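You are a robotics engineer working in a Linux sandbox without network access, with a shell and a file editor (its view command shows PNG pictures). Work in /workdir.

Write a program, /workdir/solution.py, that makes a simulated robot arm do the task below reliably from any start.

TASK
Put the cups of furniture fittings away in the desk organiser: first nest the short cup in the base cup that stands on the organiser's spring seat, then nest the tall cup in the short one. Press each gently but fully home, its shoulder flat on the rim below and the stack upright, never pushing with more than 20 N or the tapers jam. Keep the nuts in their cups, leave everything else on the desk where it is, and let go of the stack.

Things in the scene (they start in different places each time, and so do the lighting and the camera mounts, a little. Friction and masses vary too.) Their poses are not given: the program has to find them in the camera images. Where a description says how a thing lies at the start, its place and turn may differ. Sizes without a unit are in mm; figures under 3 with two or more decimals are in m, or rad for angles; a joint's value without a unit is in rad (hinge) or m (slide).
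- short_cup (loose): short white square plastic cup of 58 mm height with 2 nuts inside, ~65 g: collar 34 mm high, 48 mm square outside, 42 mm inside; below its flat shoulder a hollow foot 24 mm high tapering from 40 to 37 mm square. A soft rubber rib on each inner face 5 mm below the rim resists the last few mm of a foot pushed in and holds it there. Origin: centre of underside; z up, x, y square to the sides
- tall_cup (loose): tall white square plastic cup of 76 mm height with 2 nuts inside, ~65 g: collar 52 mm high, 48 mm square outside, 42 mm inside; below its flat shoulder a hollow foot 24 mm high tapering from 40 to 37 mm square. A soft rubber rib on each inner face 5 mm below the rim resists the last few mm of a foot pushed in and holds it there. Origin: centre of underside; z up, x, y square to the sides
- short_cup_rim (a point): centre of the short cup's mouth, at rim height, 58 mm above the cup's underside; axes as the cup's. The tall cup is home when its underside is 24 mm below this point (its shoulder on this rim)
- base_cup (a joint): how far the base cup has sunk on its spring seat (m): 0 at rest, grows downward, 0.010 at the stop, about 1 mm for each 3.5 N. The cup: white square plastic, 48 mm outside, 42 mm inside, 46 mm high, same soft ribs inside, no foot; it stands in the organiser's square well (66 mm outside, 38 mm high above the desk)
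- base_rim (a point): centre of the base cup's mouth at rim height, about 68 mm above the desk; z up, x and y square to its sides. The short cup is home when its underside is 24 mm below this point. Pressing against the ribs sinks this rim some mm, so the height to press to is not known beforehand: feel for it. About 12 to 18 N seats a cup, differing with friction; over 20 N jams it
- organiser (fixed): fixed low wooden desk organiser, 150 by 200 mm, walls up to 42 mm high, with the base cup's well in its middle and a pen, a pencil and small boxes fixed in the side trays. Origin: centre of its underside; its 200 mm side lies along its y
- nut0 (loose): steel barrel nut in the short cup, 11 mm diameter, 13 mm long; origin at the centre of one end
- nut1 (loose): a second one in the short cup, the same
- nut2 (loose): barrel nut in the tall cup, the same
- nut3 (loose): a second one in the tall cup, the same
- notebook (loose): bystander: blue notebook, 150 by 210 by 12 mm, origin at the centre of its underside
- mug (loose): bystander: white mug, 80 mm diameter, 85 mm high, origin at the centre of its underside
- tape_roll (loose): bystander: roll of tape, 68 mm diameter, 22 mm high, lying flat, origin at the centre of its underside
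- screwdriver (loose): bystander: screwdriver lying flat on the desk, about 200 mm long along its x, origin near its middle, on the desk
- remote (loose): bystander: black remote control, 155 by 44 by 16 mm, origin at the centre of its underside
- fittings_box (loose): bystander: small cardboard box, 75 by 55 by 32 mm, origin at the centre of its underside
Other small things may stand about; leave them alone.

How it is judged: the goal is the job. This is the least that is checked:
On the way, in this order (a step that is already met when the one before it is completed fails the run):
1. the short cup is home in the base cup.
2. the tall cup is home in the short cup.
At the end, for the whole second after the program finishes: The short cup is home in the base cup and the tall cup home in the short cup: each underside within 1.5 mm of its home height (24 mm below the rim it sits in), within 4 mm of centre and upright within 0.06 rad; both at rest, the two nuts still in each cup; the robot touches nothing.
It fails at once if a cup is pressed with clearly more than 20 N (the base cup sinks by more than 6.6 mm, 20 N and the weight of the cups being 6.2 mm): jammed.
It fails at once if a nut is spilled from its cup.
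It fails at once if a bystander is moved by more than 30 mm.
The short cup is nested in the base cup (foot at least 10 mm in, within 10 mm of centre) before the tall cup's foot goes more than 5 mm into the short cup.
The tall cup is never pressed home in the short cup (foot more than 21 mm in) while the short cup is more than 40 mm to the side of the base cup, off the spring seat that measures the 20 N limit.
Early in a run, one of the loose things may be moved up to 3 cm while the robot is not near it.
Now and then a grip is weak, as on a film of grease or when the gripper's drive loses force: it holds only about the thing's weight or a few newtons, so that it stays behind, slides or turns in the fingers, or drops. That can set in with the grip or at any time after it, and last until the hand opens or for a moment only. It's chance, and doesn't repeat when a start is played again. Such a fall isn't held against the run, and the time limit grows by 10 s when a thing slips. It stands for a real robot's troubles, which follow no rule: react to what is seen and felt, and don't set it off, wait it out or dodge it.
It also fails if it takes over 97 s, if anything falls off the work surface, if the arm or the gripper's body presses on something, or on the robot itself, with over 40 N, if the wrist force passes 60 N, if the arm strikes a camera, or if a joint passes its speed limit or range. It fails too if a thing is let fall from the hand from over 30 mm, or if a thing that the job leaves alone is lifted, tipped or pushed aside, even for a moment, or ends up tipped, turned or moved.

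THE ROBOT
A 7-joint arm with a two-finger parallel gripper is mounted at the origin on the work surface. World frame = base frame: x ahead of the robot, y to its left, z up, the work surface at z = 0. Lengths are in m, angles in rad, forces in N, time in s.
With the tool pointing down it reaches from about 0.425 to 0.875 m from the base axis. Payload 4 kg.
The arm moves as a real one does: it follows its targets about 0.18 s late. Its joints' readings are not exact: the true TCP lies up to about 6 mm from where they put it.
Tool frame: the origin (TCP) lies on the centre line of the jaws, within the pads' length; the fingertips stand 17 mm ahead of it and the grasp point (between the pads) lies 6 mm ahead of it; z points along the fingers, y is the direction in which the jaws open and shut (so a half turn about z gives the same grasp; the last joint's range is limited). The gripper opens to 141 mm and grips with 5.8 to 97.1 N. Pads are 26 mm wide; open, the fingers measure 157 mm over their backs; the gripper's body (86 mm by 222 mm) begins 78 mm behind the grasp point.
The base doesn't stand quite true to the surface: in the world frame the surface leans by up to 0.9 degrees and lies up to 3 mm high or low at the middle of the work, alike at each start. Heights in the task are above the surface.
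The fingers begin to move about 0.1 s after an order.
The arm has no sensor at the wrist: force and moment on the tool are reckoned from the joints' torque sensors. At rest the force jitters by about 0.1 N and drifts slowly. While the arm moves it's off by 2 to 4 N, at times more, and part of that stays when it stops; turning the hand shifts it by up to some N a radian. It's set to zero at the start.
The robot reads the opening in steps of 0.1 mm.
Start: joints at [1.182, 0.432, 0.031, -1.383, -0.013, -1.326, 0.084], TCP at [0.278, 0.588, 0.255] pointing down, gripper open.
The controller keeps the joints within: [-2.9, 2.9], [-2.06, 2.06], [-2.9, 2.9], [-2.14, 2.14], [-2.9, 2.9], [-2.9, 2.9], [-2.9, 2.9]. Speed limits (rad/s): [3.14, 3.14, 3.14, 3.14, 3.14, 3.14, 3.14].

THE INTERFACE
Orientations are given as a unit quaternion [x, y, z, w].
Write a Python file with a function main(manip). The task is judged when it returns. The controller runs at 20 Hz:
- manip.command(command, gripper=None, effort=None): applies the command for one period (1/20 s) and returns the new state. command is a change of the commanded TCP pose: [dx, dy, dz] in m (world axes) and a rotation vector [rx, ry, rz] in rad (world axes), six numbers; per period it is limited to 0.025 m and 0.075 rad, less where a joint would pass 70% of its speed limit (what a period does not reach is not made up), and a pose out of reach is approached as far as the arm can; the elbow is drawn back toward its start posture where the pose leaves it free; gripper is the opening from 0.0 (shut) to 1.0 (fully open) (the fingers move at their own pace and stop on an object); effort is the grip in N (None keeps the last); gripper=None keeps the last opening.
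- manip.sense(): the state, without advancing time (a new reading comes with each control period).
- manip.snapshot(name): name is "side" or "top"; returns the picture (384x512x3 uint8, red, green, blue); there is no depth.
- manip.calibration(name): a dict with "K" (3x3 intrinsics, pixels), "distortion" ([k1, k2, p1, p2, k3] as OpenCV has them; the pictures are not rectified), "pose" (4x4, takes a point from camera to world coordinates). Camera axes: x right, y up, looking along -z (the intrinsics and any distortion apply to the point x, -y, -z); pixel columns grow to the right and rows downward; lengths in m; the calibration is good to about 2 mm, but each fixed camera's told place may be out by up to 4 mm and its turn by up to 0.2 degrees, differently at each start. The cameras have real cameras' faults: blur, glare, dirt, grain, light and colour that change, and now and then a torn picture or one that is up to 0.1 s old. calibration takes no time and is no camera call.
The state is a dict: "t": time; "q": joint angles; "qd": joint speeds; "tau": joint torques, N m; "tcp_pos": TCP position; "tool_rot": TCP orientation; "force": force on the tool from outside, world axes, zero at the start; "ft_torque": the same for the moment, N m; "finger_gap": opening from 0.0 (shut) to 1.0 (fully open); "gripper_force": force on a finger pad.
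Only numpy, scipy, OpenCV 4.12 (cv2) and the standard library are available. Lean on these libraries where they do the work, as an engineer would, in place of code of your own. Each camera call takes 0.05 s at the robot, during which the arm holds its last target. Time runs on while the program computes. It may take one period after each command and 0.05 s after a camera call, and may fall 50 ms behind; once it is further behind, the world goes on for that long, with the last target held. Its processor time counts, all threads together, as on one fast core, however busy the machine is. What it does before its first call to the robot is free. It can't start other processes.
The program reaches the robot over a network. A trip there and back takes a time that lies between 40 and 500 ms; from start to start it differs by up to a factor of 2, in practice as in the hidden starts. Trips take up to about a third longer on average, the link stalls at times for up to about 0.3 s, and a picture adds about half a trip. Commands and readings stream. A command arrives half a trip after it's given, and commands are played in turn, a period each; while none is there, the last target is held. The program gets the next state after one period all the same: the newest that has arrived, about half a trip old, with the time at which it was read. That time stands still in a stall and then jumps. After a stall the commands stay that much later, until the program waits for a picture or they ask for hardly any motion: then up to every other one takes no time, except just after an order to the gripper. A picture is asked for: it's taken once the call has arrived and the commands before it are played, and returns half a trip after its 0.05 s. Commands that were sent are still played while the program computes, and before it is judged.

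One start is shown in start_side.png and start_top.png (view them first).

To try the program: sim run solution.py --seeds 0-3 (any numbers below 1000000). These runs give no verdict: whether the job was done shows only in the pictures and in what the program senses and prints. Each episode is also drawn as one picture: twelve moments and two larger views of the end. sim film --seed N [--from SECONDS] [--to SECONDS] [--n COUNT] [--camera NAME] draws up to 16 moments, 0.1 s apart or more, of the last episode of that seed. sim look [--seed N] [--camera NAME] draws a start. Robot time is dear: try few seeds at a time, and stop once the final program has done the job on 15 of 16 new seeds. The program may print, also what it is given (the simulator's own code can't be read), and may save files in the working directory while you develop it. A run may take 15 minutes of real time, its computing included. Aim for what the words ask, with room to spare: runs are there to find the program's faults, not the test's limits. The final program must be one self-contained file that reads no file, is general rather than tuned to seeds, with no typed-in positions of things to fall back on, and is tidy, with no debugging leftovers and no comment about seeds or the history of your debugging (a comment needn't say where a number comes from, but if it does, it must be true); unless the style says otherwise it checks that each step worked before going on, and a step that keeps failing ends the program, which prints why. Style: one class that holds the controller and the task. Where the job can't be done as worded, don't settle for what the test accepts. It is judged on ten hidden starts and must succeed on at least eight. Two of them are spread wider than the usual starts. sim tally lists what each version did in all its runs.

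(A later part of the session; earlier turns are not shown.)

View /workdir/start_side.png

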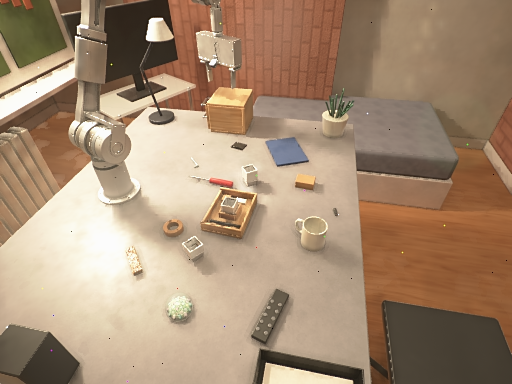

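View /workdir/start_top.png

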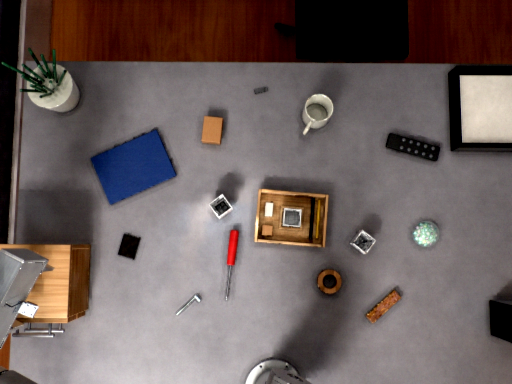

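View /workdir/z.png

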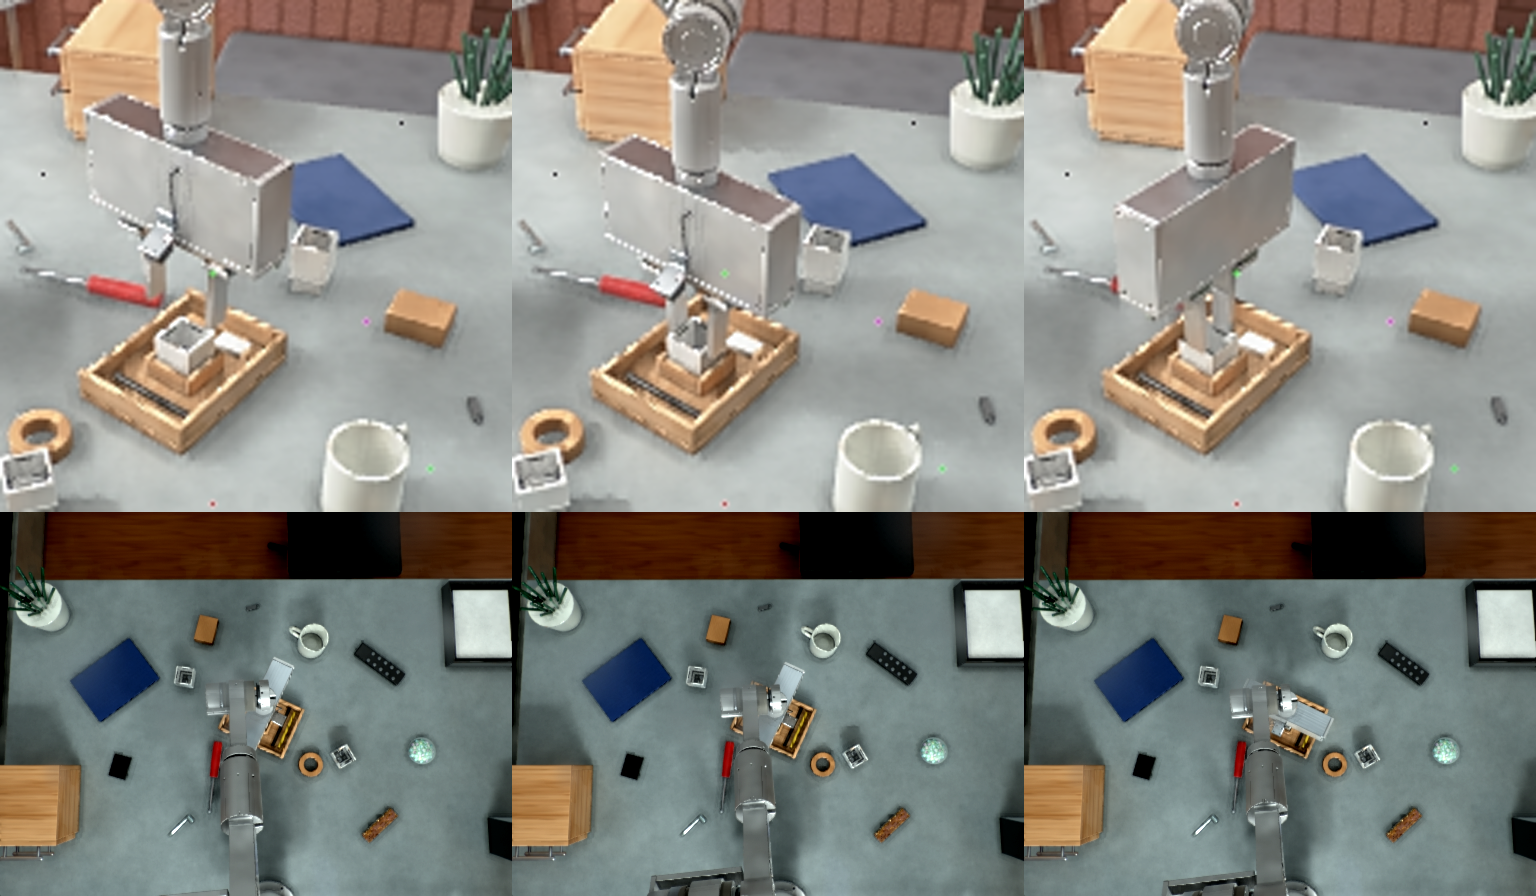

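```bash
cd /workdir; cat > solution.py <<'E'
"""Nest the short cup in the organiser's base cup, then the tall cup in the short one.

The cameras place things to a few millimetres, which is more than the play of a foot in a
mouth, so the fine work is done by touch: the jaws feel the base cup's centre and centre each
loose cup in the hand, and the fingertips press on a cup's rim, which measures both the force
and the height that the rim has reached.
"""
from types import SimpleNamespace

import cv2
import numpy as np
from scipy import optimize
from scipy.spatial.transform import Rotation

cv2.setNumThreads(1)

# Robot (m, s, N)
PERIOD = 0.05
START_TCP = np.array([0.278, 0.588, 0.255])
TIP = 0.017                 # fingertips ahead of the TCP
MAX_OPENING = 0.141
MIN_REACH = 0.425
LIGHT_GRIP, FIRM_GRIP = 5.8, 30.0
QUARTER = np.pi / 2

# Cups and organiser
WIDTH = 0.048
CLAMPED = 0.0483            # opening read with the jaws flat on a cup
FOOT = 0.024
SHORT, TALL = 0.058, 0.076
BASE_RIM = 0.068
ORGANISER_HALF = np.array([0.075, 0.100])
SPRING = 3500.0             # N/m

# Method
VIEW_Z = 0.067              # height of the plane in which rims are searched for
WORK_CENTRE = np.array([0.55, 0.0])
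ON_RIM = 0.037              # opening that puts each fingertip over a wall of a cup
GRIP_DEPTH = 0.020          # fingertips below the rim of a carried cup
CLEARANCE = 0.034           # carried foot above the stack; allows for a cup sliding in the hand
TRAVEL_Z = 0.115            # fingertip height that clears everything loose on the desk
PRESS_AIM, PRESS_STOP = 19.4, 18.5
HOME_TOLERANCE = 0.0007
ATTEMPTS = 4


class TaskError(Exception):
    """A step has failed for good."""


def turn(angle):
    """Plane rotation; for a hand at this yaw, column 1 is the direction of the jaws."""
    c, s = np.cos(angle), np.sin(angle)
    return np.array([[c, -s], [s, c]])


def nearest_square(angle, near):
    """The angle equal to `angle` up to quarter turns that lies closest to `near`."""
    return angle + QUARTER * np.round((near - angle) / QUARTER)


def azimuth(xy):
    return np.arctan2(xy[1], xy[0])


def pointing_down(yaw):
    return Rotation.from_euler("xz", [np.pi, yaw])


class CupNester:
    """The controller and the task."""

    def __init__(self, manip):
        self.manip = manip
        self.cameras = {name: manip.calibration(name) for name in ("top", "side")}
        self.state = manip.sense()
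        self.fresh = True
        # The arm sags at the start, so its first target is the stated start pose, not the reading.
        at_start = np.linalg.norm(self.state["tcp_pos"] - START_TCP) < 0.01
        self.target = (START_TCP if at_start else self.state["tcp_pos"]) - [0, 0, TIP]
        self.yaw = azimuth(Rotation.from_quat(self.state["tool_rot"]).apply([1, 0, 0]))
        self.opening, self.effort = MAX_OPENING, LIGHT_GRIP
        self.organiser = None           # centre and yaw
        self.stack_xy = None            # base cup's centre as the arm reads it
        self.stack_top = BASE_RIM       # height of the uppermost rim as the arm reads it
        self.offset = np.zeros(3)       # arm's reading minus the camera's, at the base cup
        self.stiffness = SPRING         # seat and arm together

    # ------------------------------------------------------------------ vision

    def project(self, camera, points):
        cal = self.cameras[camera]
        local = (points - cal["pose"][:3, 3]) @ cal["pose"][:3, :3] * [1, -1, -1]
        pixels, _ = cv2.projectPoints(local, np.zeros(3), np.zeros(3), cal["K"], cal["distortion"])
        return pixels.reshape(-1, 2)

    def plan_view(self, camera, image, centre, yaw, half, step, z=VIEW_Z):
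        """A level patch of the world resampled from a picture, and its map from (row, col) to xy."""
        n = np.round(np.broadcast_to(half, 2) / step).astype(int)

        def to_world(row, col):
            return centre + turn(yaw) @ ((np.array([row, col]) - n) * step)

        corners = np.array([[0, 0], [0, 1], [1, 1], [1, 0]]) * 2 * n
        pixels = self.project(camera, np.array([[*to_world(*c), z] for c in corners]))
        warp = cv2.getPerspectiveTransform(np.float32(corners[:, ::-1]), np.float32(pixels))
        patch = cv2.warpPerspective(image, warp, (int(2 * n[1] + 1), int(2 * n[0] + 1)),
                                    flags=cv2.INTER_LINEAR | cv2.WARP_INVERSE_MAP,
                                    borderMode=cv2.BORDER_REPLICATE)
        return patch, to_world

    def along_ray(self, camera, xy, z):
        """Where the ray through `xy` in the search plane passes height `z`."""
        eye = self.cameras[camera]["pose"][:3, 3]
        return eye[:2] + np.multiply.outer((eye[2] - z) / (eye[2] - VIEW_Z), xy - eye[:2])

    def photograph(self, camera):
        """Whiteness and woodiness images, relative to the desk's colour."""
        # The median of three drops a torn picture and some of the grain.
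        a, b, c = (self.manip.snapshot(camera) for _ in range(3))
        image = np.maximum(np.minimum(a, b), np.minimum(np.maximum(a, b), c)).astype(np.float32) + 4
        desk, _ = self.plan_view(camera, image, WORK_CENTRE, 0, (0.25, 0.4), 0.01, 0)
        red, green, blue = cv2.split(image / np.median(desk.reshape(-1, 3), axis=0))
        white = np.log(np.minimum(np.minimum(red, green), blue) / 2 + (red + green + blue) / 6 + 0.4)
        wood = (red - blue) / (red + blue + 0.3)
        return SimpleNamespace(white=white, wood=wood)

    @staticmethod
    def rim_response(patch, step):
        """How much each pixel looks like the centre of a bright rim square to the patch."""
        n = round(0.034 / step)
        d = np.arange(-n, n + 1) * step

        def band(radius):
            weights = np.exp(-0.5 * ((d - radius) / 0.0016) ** 2)
            return weights / weights.sum()

        across = band(0.0225) - 0.35 * (band(0.017) + band(0.012)) - 0.3 * band(0.029)
        along = np.clip((0.019 - abs(d)) / step + 0.5, 0, 1)
        along /= along.sum()
        sides = np.array([cv2.sepFilter2D(patch, -1, *kernels)
                          for edge in (across, across[::-1].copy())
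                          for kernels in ((edge, along), (along, edge))])
        return 0.6 * sides.min(axis=0) + 0.4 * sides.mean(axis=0)

    def best_rim(self, camera, picture, centre, yaws, reach):
        """Score, place in the search plane and yaw of the best rim within `reach` of `centre`."""
        step, border = 0.001, 35
        inner = (slice(border, -border),) * 2
        found = []
        for yaw in yaws:
            patch, to_world = self.plan_view(camera, picture.white, centre, yaw,
                                             reach + border * step, step)
            _, peak, _, (col, row) = cv2.minMaxLoc(self.rim_response(patch, step)[inner])
            contrast = patch[row:row + 2 * border, col:col + 2 * border].std() + 0.02
            found.append((peak, peak / contrast, to_world(row + border, col + border), yaw))
        return max(found, key=lambda f: f[0])[1:]

    def find_organiser(self, top):
        """Centre and yaw of the wooden rectangle, or None."""
        coarse, _ = self.plan_view("top", top.wood, WORK_CENTRE, 0, (0.25, 0.4), 0.005, 0.035)
        self.wood_level = max(0.05, 0.5 * np.percentile(coarse, 96))
        mask = np.float32(np.clip(top.wood / self.wood_level, 0, 1))
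        found = []
        for yaw in np.arange(36) * np.pi / 36:
            patch, to_world = self.plan_view("top", mask, WORK_CENTRE, yaw, 0.42, 0.005, 0.035)
            inside = cv2.blur(patch, (41, 31))
            around = (cv2.blur(patch, (49, 39)) * 49 * 39 - inside * 41 * 31) / (49 * 39 - 41 * 31)
            fit = inside - around
            for row, col in np.argwhere((fit == cv2.dilate(fit, np.ones((21, 21)))) & (fit > 0.35)):
                if 0.35 < np.linalg.norm(to_world(row, col)) < 0.88:
                    found.append((fit[row, col], to_world(row, col), yaw))
        places = []
        for fit, centre, yaw in sorted(found, key=lambda f: -f[0]):
            if all(np.linalg.norm(centre - p[1]) > 0.1 for p in places):
                score, rim, _ = self.best_rim("top", top, centre, [yaw], 0.015)
                places.append((fit + score, rim, yaw, score))
        if not places or max(p[3] for p in places) < 0.3:
            return None
        _, centre, yaw, _ = max(places, key=lambda p: p[0])

        def smear(angle):
            """Least when the organiser's edges run along the rows and columns."""
            energy = 0.0
            for layer in (top.white, 2 * top.wood):
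                patch, _ = self.plan_view("top", layer, centre, angle, ORGANISER_HALF + 0.018, 0.001, 0.04)
                patch = cv2.GaussianBlur(patch, (0, 0), 1.5)
                energy += sum((np.diff(patch.sum(axis=k)) ** 2).sum() for k in (0, 1))
            return -energy

        yaw = min(yaw + np.radians(np.arange(-7, 8)), key=smear)
        yaw = optimize.minimize_scalar(smear, bounds=(yaw - 0.02, yaw + 0.02), options={"xatol": 5e-4}).x
        return SimpleNamespace(xy=self.best_rim("top", top, centre, [yaw], 0.008)[1], yaw=yaw)

    def find_rims(self, top, centre, reach):
        """White square rims within `reach` of `centre` in the top picture, best first."""
        step = 0.0025
        mean = cv2.blur(top.white, (25, 25))
        contrast = np.sqrt(np.maximum(cv2.blur(top.white ** 2, (25, 25)) - mean ** 2, 0)) + 0.03
        peaks = []
        for yaw in np.arange(12) * QUARTER / 12:
            patch, to_world = self.plan_view("top", top.white, centre, yaw, reach + 0.04, step)
            score = (self.rim_response(patch, step)
                     / self.plan_view("top", contrast, centre, yaw, reach + 0.04, step)[0])
            for row, col in np.argwhere((score == cv2.dilate(score, np.ones((13, 13)))) & (score > 0.35)):
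                peaks.append((score[row, col], to_world(row, col), yaw))
        rims, tried = [], []
        for _, xy, yaw in sorted(peaks, key=lambda p: -p[0]):
            if (np.linalg.norm(xy - centre) > reach or not 0.3 < np.linalg.norm(xy) < 0.88
                    or any(np.linalg.norm(xy - other) < 0.04 for other in tried)):
                continue
            tried.append(xy)
            wood, white = (self.plan_view("top", layer, xy, yaw, 0.022, 0.002)[0]
                           for layer in (top.wood, top.white))
            ring = np.pad(np.zeros(np.array(wood.shape) - 4, bool), 2, constant_values=True)
            if wood[ring].mean() < self.wood_level and white[ring].mean() > -0.1:
                score, xy, yaw = self.best_rim("top", top, xy, yaw + np.radians([-6, -3, 0, 3, 6]), 0.005)
                rims.append(SimpleNamespace(score=score, seen=xy, yaw=yaw))
            if len(rims) == 7:
                break
        return sorted(rims, key=lambda r: -r.score)

    def triangulate(self, side, rim):
        """Note the rim's height, and how well the side picture bears it out."""
        score, xy, _ = self.best_rim("side", side, rim.seen, rim.yaw + np.radians([-6, 0, 6]), 0.035)
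        heights = np.arange(0.035, 0.105, 0.0005)
        miss = np.linalg.norm(self.along_ray("top", rim.seen, heights)
                              - self.along_ray("side", xy, heights), axis=1)
        rim.seen_height = heights[miss.argmin()]
        rim.support = min(score, 1.0) if miss.min() < 0.013 else 0.0

    def find_cups(self, top, side):
        """Rims that both cameras see away from the base cup, best first."""
        rims = [rim for rim in self.find_rims(top, WORK_CENTRE, 0.5)
                if np.linalg.norm(rim.seen - self.organiser.xy) > 0.04]
        for rim in rims:
            self.triangulate(side, rim)
        return sorted((r for r in rims if r.score + r.support > 1.0), key=lambda r: -r.score - r.support)

    def organiser_distance(self, xy):
        local = abs((xy - self.organiser.xy) @ turn(self.organiser.yaw))
        return np.linalg.norm(np.maximum(local - ORGANISER_HALF, 0))

    # ------------------------------------------------------------------ motion
    # Positions are those of the point between the fingertips, with the hand pointing down.

    @property
    def tip(self):
        return self.state["tcp_pos"] - [0, 0, TIP]

    @property
    def gap(self):
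        return self.state["finger_gap"] * MAX_OPENING

    @property
    def pad_load(self):
        """Force on both fingers together."""
        return 2 * self.state["gripper_force"]

    @property
    def holding(self):
        return abs(self.gap - WIDTH) < 0.004

    def step(self, target=None, yaw=None):
        """One control period toward the given pose; by default the pose is held."""
        target = self.target if target is None else np.array(target)
        yaw = self.yaw if yaw is None else yaw
        before = self.state["t"]
        self.state = self.manip.command([*(target - self.target), 0, 0, yaw - self.yaw],
                                        self.opening / MAX_OPENING, self.effort)
        self.target, self.yaw = target, yaw
        self.fresh = self.state["t"] > before

    def wait(self, seconds, until=None):
        """Hold still for up to `seconds` of new readings; tells whether `until` came true."""
        count = 0
        while count < seconds / PERIOD:
            self.step()
            count += self.fresh
            if until and until():
                return True
        return False

    def move(self, xy=None, z=None, yaw=None, speed=0.3, abort=None):
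        """Send a smooth move along an arc about the robot's base; False if `abort` stopped it."""
        xy = self.target[:2] if xy is None else xy
        start = np.array([np.linalg.norm(self.target[:2]), azimuth(self.target), self.target[2], self.yaw])
        end = np.array([np.linalg.norm(xy), azimuth(xy), start[2] if z is None else z,
                        start[3] if yaw is None else yaw])
        change = end - start
        length = np.linalg.norm(change[:3] * [1, max(start[0], end[0]), 1])
        duration = max(length / speed, 2.4 * np.sqrt(length), abs(change[3]) / 0.97,
                       abs(change[3] - change[1]) / 1.3, PERIOD)
        for u in np.linspace(0, 1, int(np.ceil(duration / PERIOD)) + 1)[1:]:
            radius, angle, height, hand = start + change * u * u * (3 - 2 * u)
            self.step([radius * np.cos(angle), radius * np.sin(angle), height], hand)
            if abort and abort():
                return False
        return True

    def settle(self, tolerance=0.003):
        """Wait for the arm to catch up with its target."""
        def arrived():
            slew = Rotation.from_quat(self.state["tool_rot"]) * pointing_down(self.yaw).inv()
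            return np.linalg.norm(self.tip - self.target) < tolerance and slew.magnitude() < 0.02

        return self.wait(1.5, arrived)

    def open_to(self, opening):
        self.opening = opening
        enough = min(opening - 0.003, self.gap + 0.025)
        self.wait(1.5, lambda: self.gap > enough)

    def close(self, effort):
        """Shut the jaws until they stop; tells whether they are on a cup."""
        self.opening, self.effort = 0.025, effort
        start, gaps = self.gap, []

        def stopped():
            if self.fresh:
                gaps.append(self.gap)
            return self.gap < start - 0.003 and len(gaps) >= 4 and np.ptp(gaps[-4:]) < 0.00025

        self.wait(2.5, stopped)
        return self.holding

    def reach_down(self, xy, z):
        """Lower the open fingers around a cup; backs off if they land on something."""
        start = self.target[2]
        if self.move(xy, z, speed=0.06, abort=lambda: self.pad_load > 3):
            self.settle()
        if self.pad_load <= 3:
            return True
        self.step([*self.target[:2], min(self.tip[2], self.target[2] + 0.02)])
        self.move(z=start)
        return False

    def rise(self):
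        """Lift the fingertips clear of the stack and of everything on the desk."""
        height = max(TRAVEL_Z, self.stack_top + 0.03)
        if self.target[2] < height:
            self.move(z=height)
            self.wait(1.0, lambda: self.tip[2] > height - 0.015)

    def hand_yaw(self, angle, xy):
        """Yaw square to `angle` for work at `xy`: little turning, and the wrist well within range."""
        return nearest_square(angle, np.clip(self.yaw, azimuth(xy) - 1.2, azimuth(xy) + 1.2))

    def crosswise(self):
        """The yaw a quarter turn from the present one, toward the middle of the wrist's range."""
        return self.yaw + np.copysign(QUARTER, azimuth(self.target) - self.yaw)

    def lower_held(self, floor, lead):
        """Lower a held cup until it meets something, is lost, or the fingertips reach `floor`.

        The target never runs more than `lead` ahead of the last reading, which bounds the force
        however late the readings come. Returns the fingertips' height at the end.
        """
        start = self.tip[2]
        # Friction in the joints adds to the reading once the arm moves down, so it is tared on the way.
        tare, free = self.state["force"][2] + 3.5, []
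        while self.holding and self.state["force"][2] - tare < 3.5:
            if self.tip[2] < floor + 0.001:
                return self.tip[2]
            if start - self.tip[2] > 0.003:
                free.append(self.state["force"][2])
                if len(free) >= 4:
                    tare = np.median(free)
            z = max(self.target[2] - 0.0008, self.tip[2] - lead, floor - 0.002)
            self.step([*self.target[:2], min(z, self.target[2])])
        height = self.tip[2]
        self.step([*self.target[:2], height])
        return height

    def press(self, floor, aim, done):
        """Push the fingertips down on a rim, ever more slowly as the force nears `aim`.

        Returns the (height, force) samples once `done(samples)` holds, or None at `floor`.
        """
        samples, drift, wrist = [], [], []
        deadline = self.state["t"] + 14
        force = 0.0
        while self.tip[2] > floor and self.state["t"] < deadline:
            speed = np.clip(0.0003 * (aim - force), 0, 0.006) if force > 0.5 else 0.008
            self.step(self.target - [0, 0, speed * PERIOD * self.fresh])
            force = self.pad_load
            if force < 0.5:
                wrist.append(self.state["force"][2])
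                drift.append(self.tip[:2] - self.target[:2])
                continue
            if wrist:
                force = max(force, self.state["force"][2] - np.median(wrist[-5:]) - 2.5)
            samples.append((self.tip[2], force))
            if done(np.array(samples)):
                break
        else:
            return None
        return np.array(samples)

    # ------------------------------------------------------------------ task

    def say(self, text):
        print(f"{self.state['t']:5.1f} s  {text}")

    def survey(self):
        """Find the organiser and return the short and the tall cup."""
        for _ in range(ATTEMPTS):
            top, side = self.photograph("top"), self.photograph("side")
            self.organiser = self.find_organiser(top)
            cups = self.find_cups(top, side)[:2] if self.organiser else []
            if len(cups) == 2:
                short, tall = sorted(cups, key=lambda cup: cup.seen_height)
                short.name, short.height, tall.name, tall.height = "short", SHORT, "tall", TALL
                return short, tall
            self.wait(0.5)
        raise TaskError("the cameras do not show the organiser and two cups")

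    def feel_side(self):
        """Clamp the base cup lightly and return a point on its centre line across the jaws."""
        jaws = turn(self.yaw)[:, 1]
        unloaded = self.state["force"][:2]
        self.close(LIGHT_GRIP)
        for _ in range(ATTEMPTS):
            slack = (self.gap - CLAMPED) / 2
            if slack < -0.002:
                break
            # With one finger short of the cup, the other pulls the hand toward the centre.
            centre = self.tip[:2] + jaws * np.copysign(max(slack, 0), (self.state["force"][:2] - unloaded) @ jaws)
            if slack < 0.0003:
                return centre
            self.move(self.target[:2] + jaws * ((centre - self.target[:2]) @ jaws))
            self.wait(0.8, lambda: self.gap < CLAMPED + 0.0003)
            self.wait(0.1)
        raise TaskError("the jaws do not close square on the base cup")

    def feel_base(self):
        """Measure the base cup's centre, its rim's height and the stiffness of its seat."""
        seen = self.along_ray("top", self.organiser.xy, BASE_RIM)
        self.opening = 0.1
        self.move(seen, TRAVEL_Z, self.hand_yaw(self.organiser.yaw, seen))
        self.settle(0.012)
        if not self.reach_down(seen, BASE_RIM - 0.011):
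            raise TaskError("the fingers land on something beside the base cup")
        centre = seen
        for last in (False, True):
            jaws = turn(self.yaw)[:, 1]
            centre = centre + jaws * ((self.feel_side() - centre) @ jaws)
            self.open_to(0.07 if last else 0.1)
            if not last:
                self.move(centre, yaw=self.crosswise())
                self.settle()
        self.stack_xy = centre
        self.fingers_above(BASE_RIM + 0.012)
        samples = self.press(BASE_RIM - 0.015, PRESS_AIM, lambda s: s[-1, 1] > 9)
        if samples is None or len(samples) < 4:
            raise TaskError("the fingertips do not find the base cup's rim")
        slope, self.stack_top = np.polyfit(samples[:, 1], samples[:, 0], 1)
        self.stiffness = -1 / slope
        self.offset = np.array([*(centre - seen), self.stack_top - BASE_RIM])
        self.say(f"base cup felt {np.round(self.offset * 1000, 1)} mm from where it was seen, "
                 f"seat {self.stiffness / 1000:.2f} N/mm")
        self.rise()

    def fingers_above(self, height):
        """Set the fingertips at `height` over the stack's walls; False if a cup is in their way."""
        self.move(self.stack_xy, height)
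        self.wait(1.5, lambda: self.tip[2] > height - 0.002)
        self.opening, self.effort = ON_RIM, LIGHT_GRIP
        return self.wait(1.5, lambda: self.gap < ON_RIM + 0.003)

    def step_aside(self, xy):
        """Swing the arm away from `xy` so that the top camera sees it."""
        self.rise()
        away = azimuth(xy) + np.copysign(0.75, azimuth(self.target) - azimuth(xy))
        self.move(0.55 * turn(np.clip(away, -0.6, 0.6))[:, 0], 0.24)
        self.settle(0.01)

    def relocate(self, cup):
        """Look again for a cup near where it last stood; tells whether it is there."""
        rims = self.find_rims(self.photograph("top"), cup.seen, 0.06)
        if not rims or rims[0].score < max(0.45, 0.7 * cup.score):
            return False
        cup.seen, cup.yaw = rims[0].seen, rims[0].yaw
        return True

    def locate(self, cup, other):
        """Find a cup on the desk, wherever it has got to; tells whether it was found."""
        if self.relocate(cup):
            return True
        self.step_aside(cup.seen)
        for rim in self.find_cups(self.photograph("top"), self.photograph("side")):
            if other is None or np.linalg.norm(rim.seen - other.seen) > 0.045:
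                cup.seen, cup.yaw, cup.score = rim.seen, rim.yaw, rim.score
                return True
        return False

    def hover_over(self, cup):
        """Bring the open hand over a cup; returns the cup's place and the height of its rim."""
        xy = self.along_ray("top", cup.seen, cup.height) + self.offset[:2]
        self.opening = 0.086
        self.rise()
        self.move(xy, max(TRAVEL_Z, self.stack_top + 0.03), self.hand_yaw(cup.yaw, xy))
        self.settle(0.012)
        return xy, cup.height + self.offset[2]

    def is_tall(self, cup):
        """Shut the jaws at a height that only the tall cup reaches."""
        xy, _ = self.hover_over(cup)
        tall = self.reach_down(xy, (SHORT + TALL) / 2 + self.offset[2]) and self.close(LIGHT_GRIP)
        self.open_to(0.086)
        self.rise()
        return tall

    def pick(self, cup):
        """Centre a cup with one pinch and grip it crosswise.

        Returns the cup's centre relative to the fingertips in the hand's frame, or None.
        """
        xy, rim = self.hover_over(cup)
        cramped = self.organiser_distance(cup.seen) < 0.065
        if not (self.reach_down(xy, rim - (0.010 if cramped else GRIP_DEPTH)) and self.close(LIGHT_GRIP)):
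            return None
        pinched = self.tip[:2]
        self.open_to(0.086)
        self.move(yaw=self.crosswise())
        self.opening = 0.068
        if not (self.reach_down(xy, rim - GRIP_DEPTH) and self.close(FIRM_GRIP)):
            return None
        cup.grip = self.tip[2] - (rim - cup.height)
        cup.stand = self.tip
        return np.array([((pinched - self.tip[:2]) @ turn(self.yaw))[0], 0])

    def insert(self, cup, in_hand):
        """Carry the held cup to the stack and lower its foot in; returns how that went."""
        def lost():
            return not self.holding

        mouth = self.stack_top + cup.grip       # fingertip height with the foot at the stack's rim
        yaw = self.hand_yaw(self.organiser.yaw, self.stack_xy)
        xy = self.stack_xy - turn(yaw) @ in_hand
        if not (self.move(z=mouth + CLEARANCE, abort=lost) and self.move(xy, yaw=yaw, abort=lost)):
            return "lost"
        self.settle()
        depth = mouth - self.lower_held(mouth - FOOT - 0.003, 0.0048)
        self.say(f"{cup.name} cup lowered {depth * 1000:.1f} mm into the mouth")
        if lost():
            return "lost"
        if depth < 0.006:
            return "blocked"
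        self.wait(0.2)
        self.open_to(0.068)
        return "in"

    def put_back(self, cup):
        """Stand the held cup where it was taken from."""
        self.move(z=self.stack_top + cup.grip + CLEARANCE)
        self.move(cup.stand[:2])
        self.move(z=cup.stand[2] + CLEARANCE)
        self.settle()
        self.lower_held(cup.stand[2] - 0.006, 0.0035)
        self.open_to(0.086)

    def seat(self, cup):
        """Press the cup standing in the stack home; returns how that went."""
        home = self.stack_top + cup.height - FOOT - 0.65 / SPRING       # its weight sinks the seat

        def proud(samples):
            """How far the rim would stand above its home with the force taken off."""
            return np.mean(samples[-3:, 0] + samples[-3:, 1] / self.stiffness) - home

        for _ in range(2):
            if not self.fingers_above(home + 0.011):
                return "perched"
            samples = self.press(home - 0.007, PRESS_AIM, lambda s: s[-1, 1] > PRESS_STOP)
            self.move(z=home + 0.011)
            if samples is None:
                return "absent"
            self.say(f"{cup.name} cup pressed with {samples[-1, 1]:.1f} N, "
                     f"{proud(samples) * 1000:+.2f} mm from home")
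            if abs(proud(samples)) < HOME_TOLERANCE:
                self.stack_top = home
                return "home"
        return "stuck"

    def nest(self, cup, other):
        """Put one cup home on the stack; `other` is the cup still waiting on the desk, if any."""
        for _ in range(ATTEMPTS):
            if self.locate(cup, other):
                in_hand = self.pick(cup)
                outcome = "missed" if in_hand is None else self.insert(cup, in_hand)
            else:
                outcome = "unseen"
            if outcome == "in":
                outcome = self.seat(cup)
            if outcome == "home":
                self.rise()
                return
            self.say(f"{cup.name} cup: {outcome}")
            if outcome == "blocked":
                self.put_back(cup)
            self.open_to(0.086)
            self.rise()
        raise TaskError(f"the {cup.name} cup is not home after {ATTEMPTS} attempts")

    def run(self):
        short, tall = self.survey()
        self.say(f"rims seen {short.seen_height * 1000:.0f} and {tall.seen_height * 1000:.0f} mm high")
        self.feel_base()
        if tall.seen_height - short.seen_height < 0.009 and self.locate(short, tall) and self.is_tall(short):
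            short, tall = tall, short
            short.name, short.height, tall.name, tall.height = "short", SHORT, "tall", TALL
        self.nest(short, tall)
        self.nest(tall, None)
        self.settle()
        self.say("both cups are home")


def main(manip):
    nester = CupNester(manip)
    try:
        nester.run()
    except TaskError as error:
        nester.say(f"stopped: {error}")
E
cat > devtail.py <<'E'

# ---- development logging
import pickle, os, sys, traceback
class Dev(CupNester):
    LOG=[];PICS=[]
    def step(self,*a,**k):
        super().step(*a,**k)
        f=sys._getframe(1); names=[]
        while f and len(names)<4:
            names.append(f.f_code.co_name); f=f.f_back
        self.LOG.append(dict(self.state,cp=self.target.copy(),yaw=self.yaw,op=self.opening,tag='<'.join(names[:3])))
class Wrap:
    def __init__(s,m): s.m=m
    def __getattr__(s,n): return getattr(s.m,n)
    def snapshot(s,n):
        im=s.m.snapshot(n); Dev.PICS.append((n,len(Dev.LOG),im)); return im
def main(manip):
    n=Dev(Wrap(manip))
    try: n.run()
    except TaskError as e: n.say(f"stopped: {e}")
    except Exception: print(traceback.format_exc())
    finally:
        os.makedirs('logs',exist_ok=True); k='logs/%d.pkl'%len(os.listdir('logs')); print(k)
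        pickle.dump((n.LOG,n.PICS,n.cameras),open(k,'wb'))
E
cat > vtest.py <<'E'
import pickle,glob,time,cv2,numpy as np,solution as S,sys
class M:
    def __init__(s,d): s.d=d; s.i=0
    def calibration(s,n): return s.d['cal'][n]
    def sense(s): return dict(t=0,tcp_pos=S.START_TCP,tool_rot=[1,0,0,0])
    def snapshot(s,n): s.i+=1; return s.d[n][s.i%len(s.d[n])]
D=[pickle.load(open(f,'rb')) for f in sorted(glob.glob('data/p*'),key=lambda f:int(f[6:-4]))]
for f in sorted(glob.glob('logs/*'),key=lambda f:int(f[5:-4])):
    _,p,c=pickle.load(open(f,'rb')); D.append(dict(cal=c,top=[x[2] for x in p[:3]],side=[x[2] for x in p[3:6]]))
for d in D:
    n=S.CupNester(M(d)); t=time.time(); top,side=n.photograph('top'),n.photograph('side'); n.organiser=o=n.find_organiser(top)
    c=n.find_cups(top,side)
    print('%.2f'%(time.time()-t),np.round(o.xy,3),'%5.1f'%np.degrees(o.yaw),'wl%.2f'%n.wood_level,' | '.join('%.2f %.2f h%.0f r%.3f d%.0f'%(r.score,r.support,r.seen_height*1e3,np.linalg.norm(r.seen),n.organiser_distance(r.seen)*1e3) for r in c))
if len(sys.argv)>1:
  for f in sorted(glob.glob('looks/t*')):
    n=S.CupNester(M(dict(cal=D[0]['cal'],top=[cv2.imread(f)[...,::-1]]))); top=n.photograph('top'); n.organiser=o=n.find_organiser(top)
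    c=[r for r in n.find_rims(top,S.WORK_CENTRE,.5) if np.linalg.norm(r.seen-o.xy)>.04]
    print(f,np.round(o.xy,3),'%5.1f'%np.degrees(o.yaw),'wl%.2f'%n.wood_level,' | '.join('%.2f r%.3f d%.0f'%(r.score,np.linalg.norm(r.seen),n.organiser_distance(r.seen)*1e3) for r in c[:4]))
E
OPENBLAS_NUM_THREADS=1 python3 vtest.py 1
```

```text
1.12 [0.528 0.02 ] 154.9 wl0.18 1.18 1.00 h54 r0.469 d146 | 1.07 0.74 h77 r0.688 d143
1.03 [0.615 0.133]  23.1 wl0.19 1.43 1.00 h44 r0.609 d178 | 0.78 0.59 h66 r0.483 d124
1.32 [0.591 0.109] 157.9 wl0.27 1.25 1.00 h54 r0.514 d138 | 0.99 0.90 h78 r0.456 d119
1.03 [0.625 0.075] 168.6 wl0.15 1.13 0.75 h59 r0.484 d106 | 1.14 0.68 h71 r0.513 d154
1.35 [0.529 0.044]  14.9 wl0.34 1.22 1.00 h54 r0.541 d110 | 1.06 1.00 h70 r0.537 d171
1.14 [ 0.615 -0.008] 155.7 wl0.08 0.73 0.75 h64 r0.515 d153 | 0.54 0.72 h68 r0.669 d164
1.27 [0.445 0.066] 157.5 wl0.26 1.04 1.00 h57 r0.614 d188 | 0.94 1.00 h69 r0.596 d233
1.25 [0.59  0.095] 171.0 wl0.22 0.80 1.00 h58 r0.587 d123 | 1.18 0.52 h77 r0.526 d110
1.28 [0.55  0.025] 167.2 wl0.21 1.17 1.00 h51 r0.529 d240 | 1.20 0.68 h75 r0.572 d165
1.24 [ 0.466 -0.083] 169.9 wl0.13 1.28 1.00 h57 r0.541 d189 | 0.97 1.00 h72 r0.509 d89
1.13 [0.679 0.032] 158.7 wl0.19 0.90 1.00 h67 r0.537 d305 | 1.04 0.64 h54 r0.603 d279
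1.18 [ 0.483 -0.149] 173.1 wl0.19 1.20 1.00 h55 r0.642 d88 | 0.97 0.91 h82 r0.496 d342
looks/t10.png [ 0.704 -0.048] 159.6 wl0.19 1.28 r0.605 d82 | 1.23 r0.578 d167 | 0.48 r0.744 d211 | 0.44 r0.861 d53
looks/t11.png [ 0.615 -0.028] 155.8 wl0.10 0.68 r0.678 d157 | 0.55 r0.510 d147 | 0.51 r0.633 d0 | 0.39 r0.830 d106
looks/t12.png [0.501 0.144] 162.7 wl0.19 1.21 r0.608 d130 | 0.77 r0.658 d83 | 0.46 r0.839 d278
looks/t13.png [0.698 0.123] 167.9 wl0.25 0.96 r0.564 d246 | 0.93 r0.625 d358 | 0.50 r0.356 d488 | 0.49 r0.845 d88
looks/t14.png [ 0.563 -0.02 ]  16.7 wl0.18 1.13 r0.628 d66 | 1.02 r0.668 d172 | 0.51 r0.342 d311
looks/t15.png [0.643 0.082] 155.3 wl0.20 1.20 r0.669 d66 | 0.96 r0.565 d292 | 0.49 r0.847 d138
looks/t16.png [ 0.585 -0.027] 172.9 wl0.20 1.11 r0.436 d121 | 0.98 r0.579 d57 | 0.47 r0.823 d155
looks/t17.png [ 0.493 -0.116] 171.8 wl0.18 1.38 r0.482 d94 | 1.12 r0.575 d105 | 0.43 r0.770 d229 | 0.43 r0.849 d270
looks/t18.png [0.634 0.028] 156.7 wl0.13 0.96 r0.618 d202 | 0.87 r0.631 d138 | 0.48 r0.858 d138
looks/t19.png [0.439 0.066] 157.0 wl0.26 1.01 r0.608 d184 | 0.99 r0.585 d227 | 0.43 r0.831 d294 | 0.42 r0.317 d177
looks/t20.png [ 0.531 -0.089] 170.5 wl0.18 1.24 r0.469 d101 | 0.75 r0.623 d78 | 0.48 r0.853 d235
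looks/t21.png [0.667 0.037] 159.4 wl0.20 1.08 r0.592 d277 | 0.93 r0.529 d301 | 0.44 r0.791 d71
looks/t22.png [ 0.566 -0.09 ]  18.3 wl0.18 1.19 r0.563 d113 | 0.95 r0.664 d59
looks/t23.png [0.612 0.008] 158.3 wl0.22 1.25 r0.529 d134 | 0.98 r0.501 d158 | 0.46 r0.853 d143 | 0.45 r0.347 d337
looks/t24.png [0.49  0.034]  -1.6 wl0.24 1.08 r0.627 d216 | 1.08 r0.664 d161 | 0.48 r0.835 d271 | 0.46 r0.348 d295
looks/t25.png [ 0.512 -0.152] 174.1 wl0.19 1.16 r0.669 d84 | 0.98 r0.505 d332 | 0.45 r0.825 d312
looks/t26.png [ 0.518 -0.038]   3.3 wl0.21 0.95 r0.565 d119 | 0.91 r0.622 d247 | 0.47 r0.845 d254 | 0.45 r0.349 d251
looks/t27.png [0.609 0.075] 169.3 wl0.22 1.19 r0.538 d105 | 0.83 r0.603 d119 | 0.59 r0.775 d321 | 0.56 r0.761 d370
looks/t28.png [0.617 0.092] 155.0 wl0.23 1.01 r0.417 d195 | 0.86 r0.647 d215 | 0.60 r0.733 d310 | 0.58 r0.741 d349
looks/t29.png [ 0.548 -0.027] 168.7 wl0.26 1.16 r0.592 d53 | 1.11 r0.438 d112 | 0.59 r0.842 d204 | 0.44 r0.451 d303
looks/t30.png [ 0.647 -0.021]   6.0 wl0.22 1.28 r0.530 d106 | 1.24 r0.491 d164 | 0.50 r0.829 d111
looks/t31.png [0.666 0.002] 176.9 wl0.19 1.16 r0.628 d89 | 0.96 r0.617 d153 | 0.46 r0.682 d281 | 0.42 r0.756 d77
looks/t32.png [ 0.574 -0.089]   0.7 wl0.26 1.18 r0.528 d262 | 1.17 r0.509 d90 | 0.44 r0.445 d247 | 0.43 r0.862 d215
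looks/t33.png [0.571 0.005] 165.6 wl0.21 1.19 r0.588 d165 | 1.18 r0.549 d240 | 0.48 r0.865 d208 | 0.46 r0.359 d318
looks/t34.png [0.597 0.121] 168.1 wl0.22 1.43 r0.494 d57 | 1.06 r0.617 d351 | 0.51 r0.837 d179 | 0.40 r0.778 d180
looks/t35.png [0.557 0.04 ]  -0.1 wl0.24 1.32 r0.635 d232 | 0.99 r0.531 d106 | 0.48 r0.358 d345 | 0.42 r0.839 d206
looks/t36.png [ 0.624 -0.134] 176.8 wl0.18 1.10 r0.522 d93 | 1.08 r0.595 d293 | 0.53 r0.747 d110 | 0.52 r0.749 d169
looks/t37.png [ 0.603 -0.014]  11.0 wl0.15 1.06 r0.585 d144 | 0.96 r0.555 d259 | 0.42 r0.765 d262 | 0.41 r0.778 d239
looks/t38.png [ 0.692 -0.084]   5.5 wl0.21 1.37 r0.609 d107 | 0.76 r0.612 d216 | 0.39 r0.859 d101
looks/t39.png [ 0.472 -0.078] 170.0 wl0.12 1.27 r0.544 d182 | 0.98 r0.511 d84 | 0.54 r0.347 d181 | 0.47 r0.745 d210
looks/ta11.png [0.608 0.055] 163.8 wl0.22 1.09 r0.479 d167 | 0.85 r0.651 d87 | 0.47 r0.347 d398 | 0.45 r0.429 d406
looks/ta13.png [0.533 0.049]  13.2 wl0.32 1.16 r0.553 d109 | 1.03 r0.527 d165 | 0.54 r0.842 d222 | 0.39 r0.792 d170
looks/ta2.png [0.475 0.006] 157.8 wl0.28 1.15 r0.610 d104 | 1.11 r0.521 d203 | 0.50 r0.648 d111 | 0.47 r0.836 d256
looks/ta3.png [ 0.589 -0.117] 153.2 wl0.19 1.31 r0.646 d106 | 1.01 r0.672 d95 | 0.47 r0.363 d268 | 0.41 r0.855 d167
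looks/ta5.png [0.588 0.089] 156.9 wl0.26 1.22 r0.513 d134 | 0.90 r0.452 d114 | 0.50 r0.422 d420 | 0.50 r0.825 d172
looks/ta7.png [0.635 0.072] 169.0 wl0.15 1.15 r0.525 d151 | 1.14 r0.492 d104 | 0.49 r0.846 d138
looks/ta9.png [ 0.541 -0.005] 172.6 wl0.23 1.08 r0.478 d116 | 1.00 r0.587 d115 | 0.42 r0.834 d210 | 0.39 r0.802 d190
```

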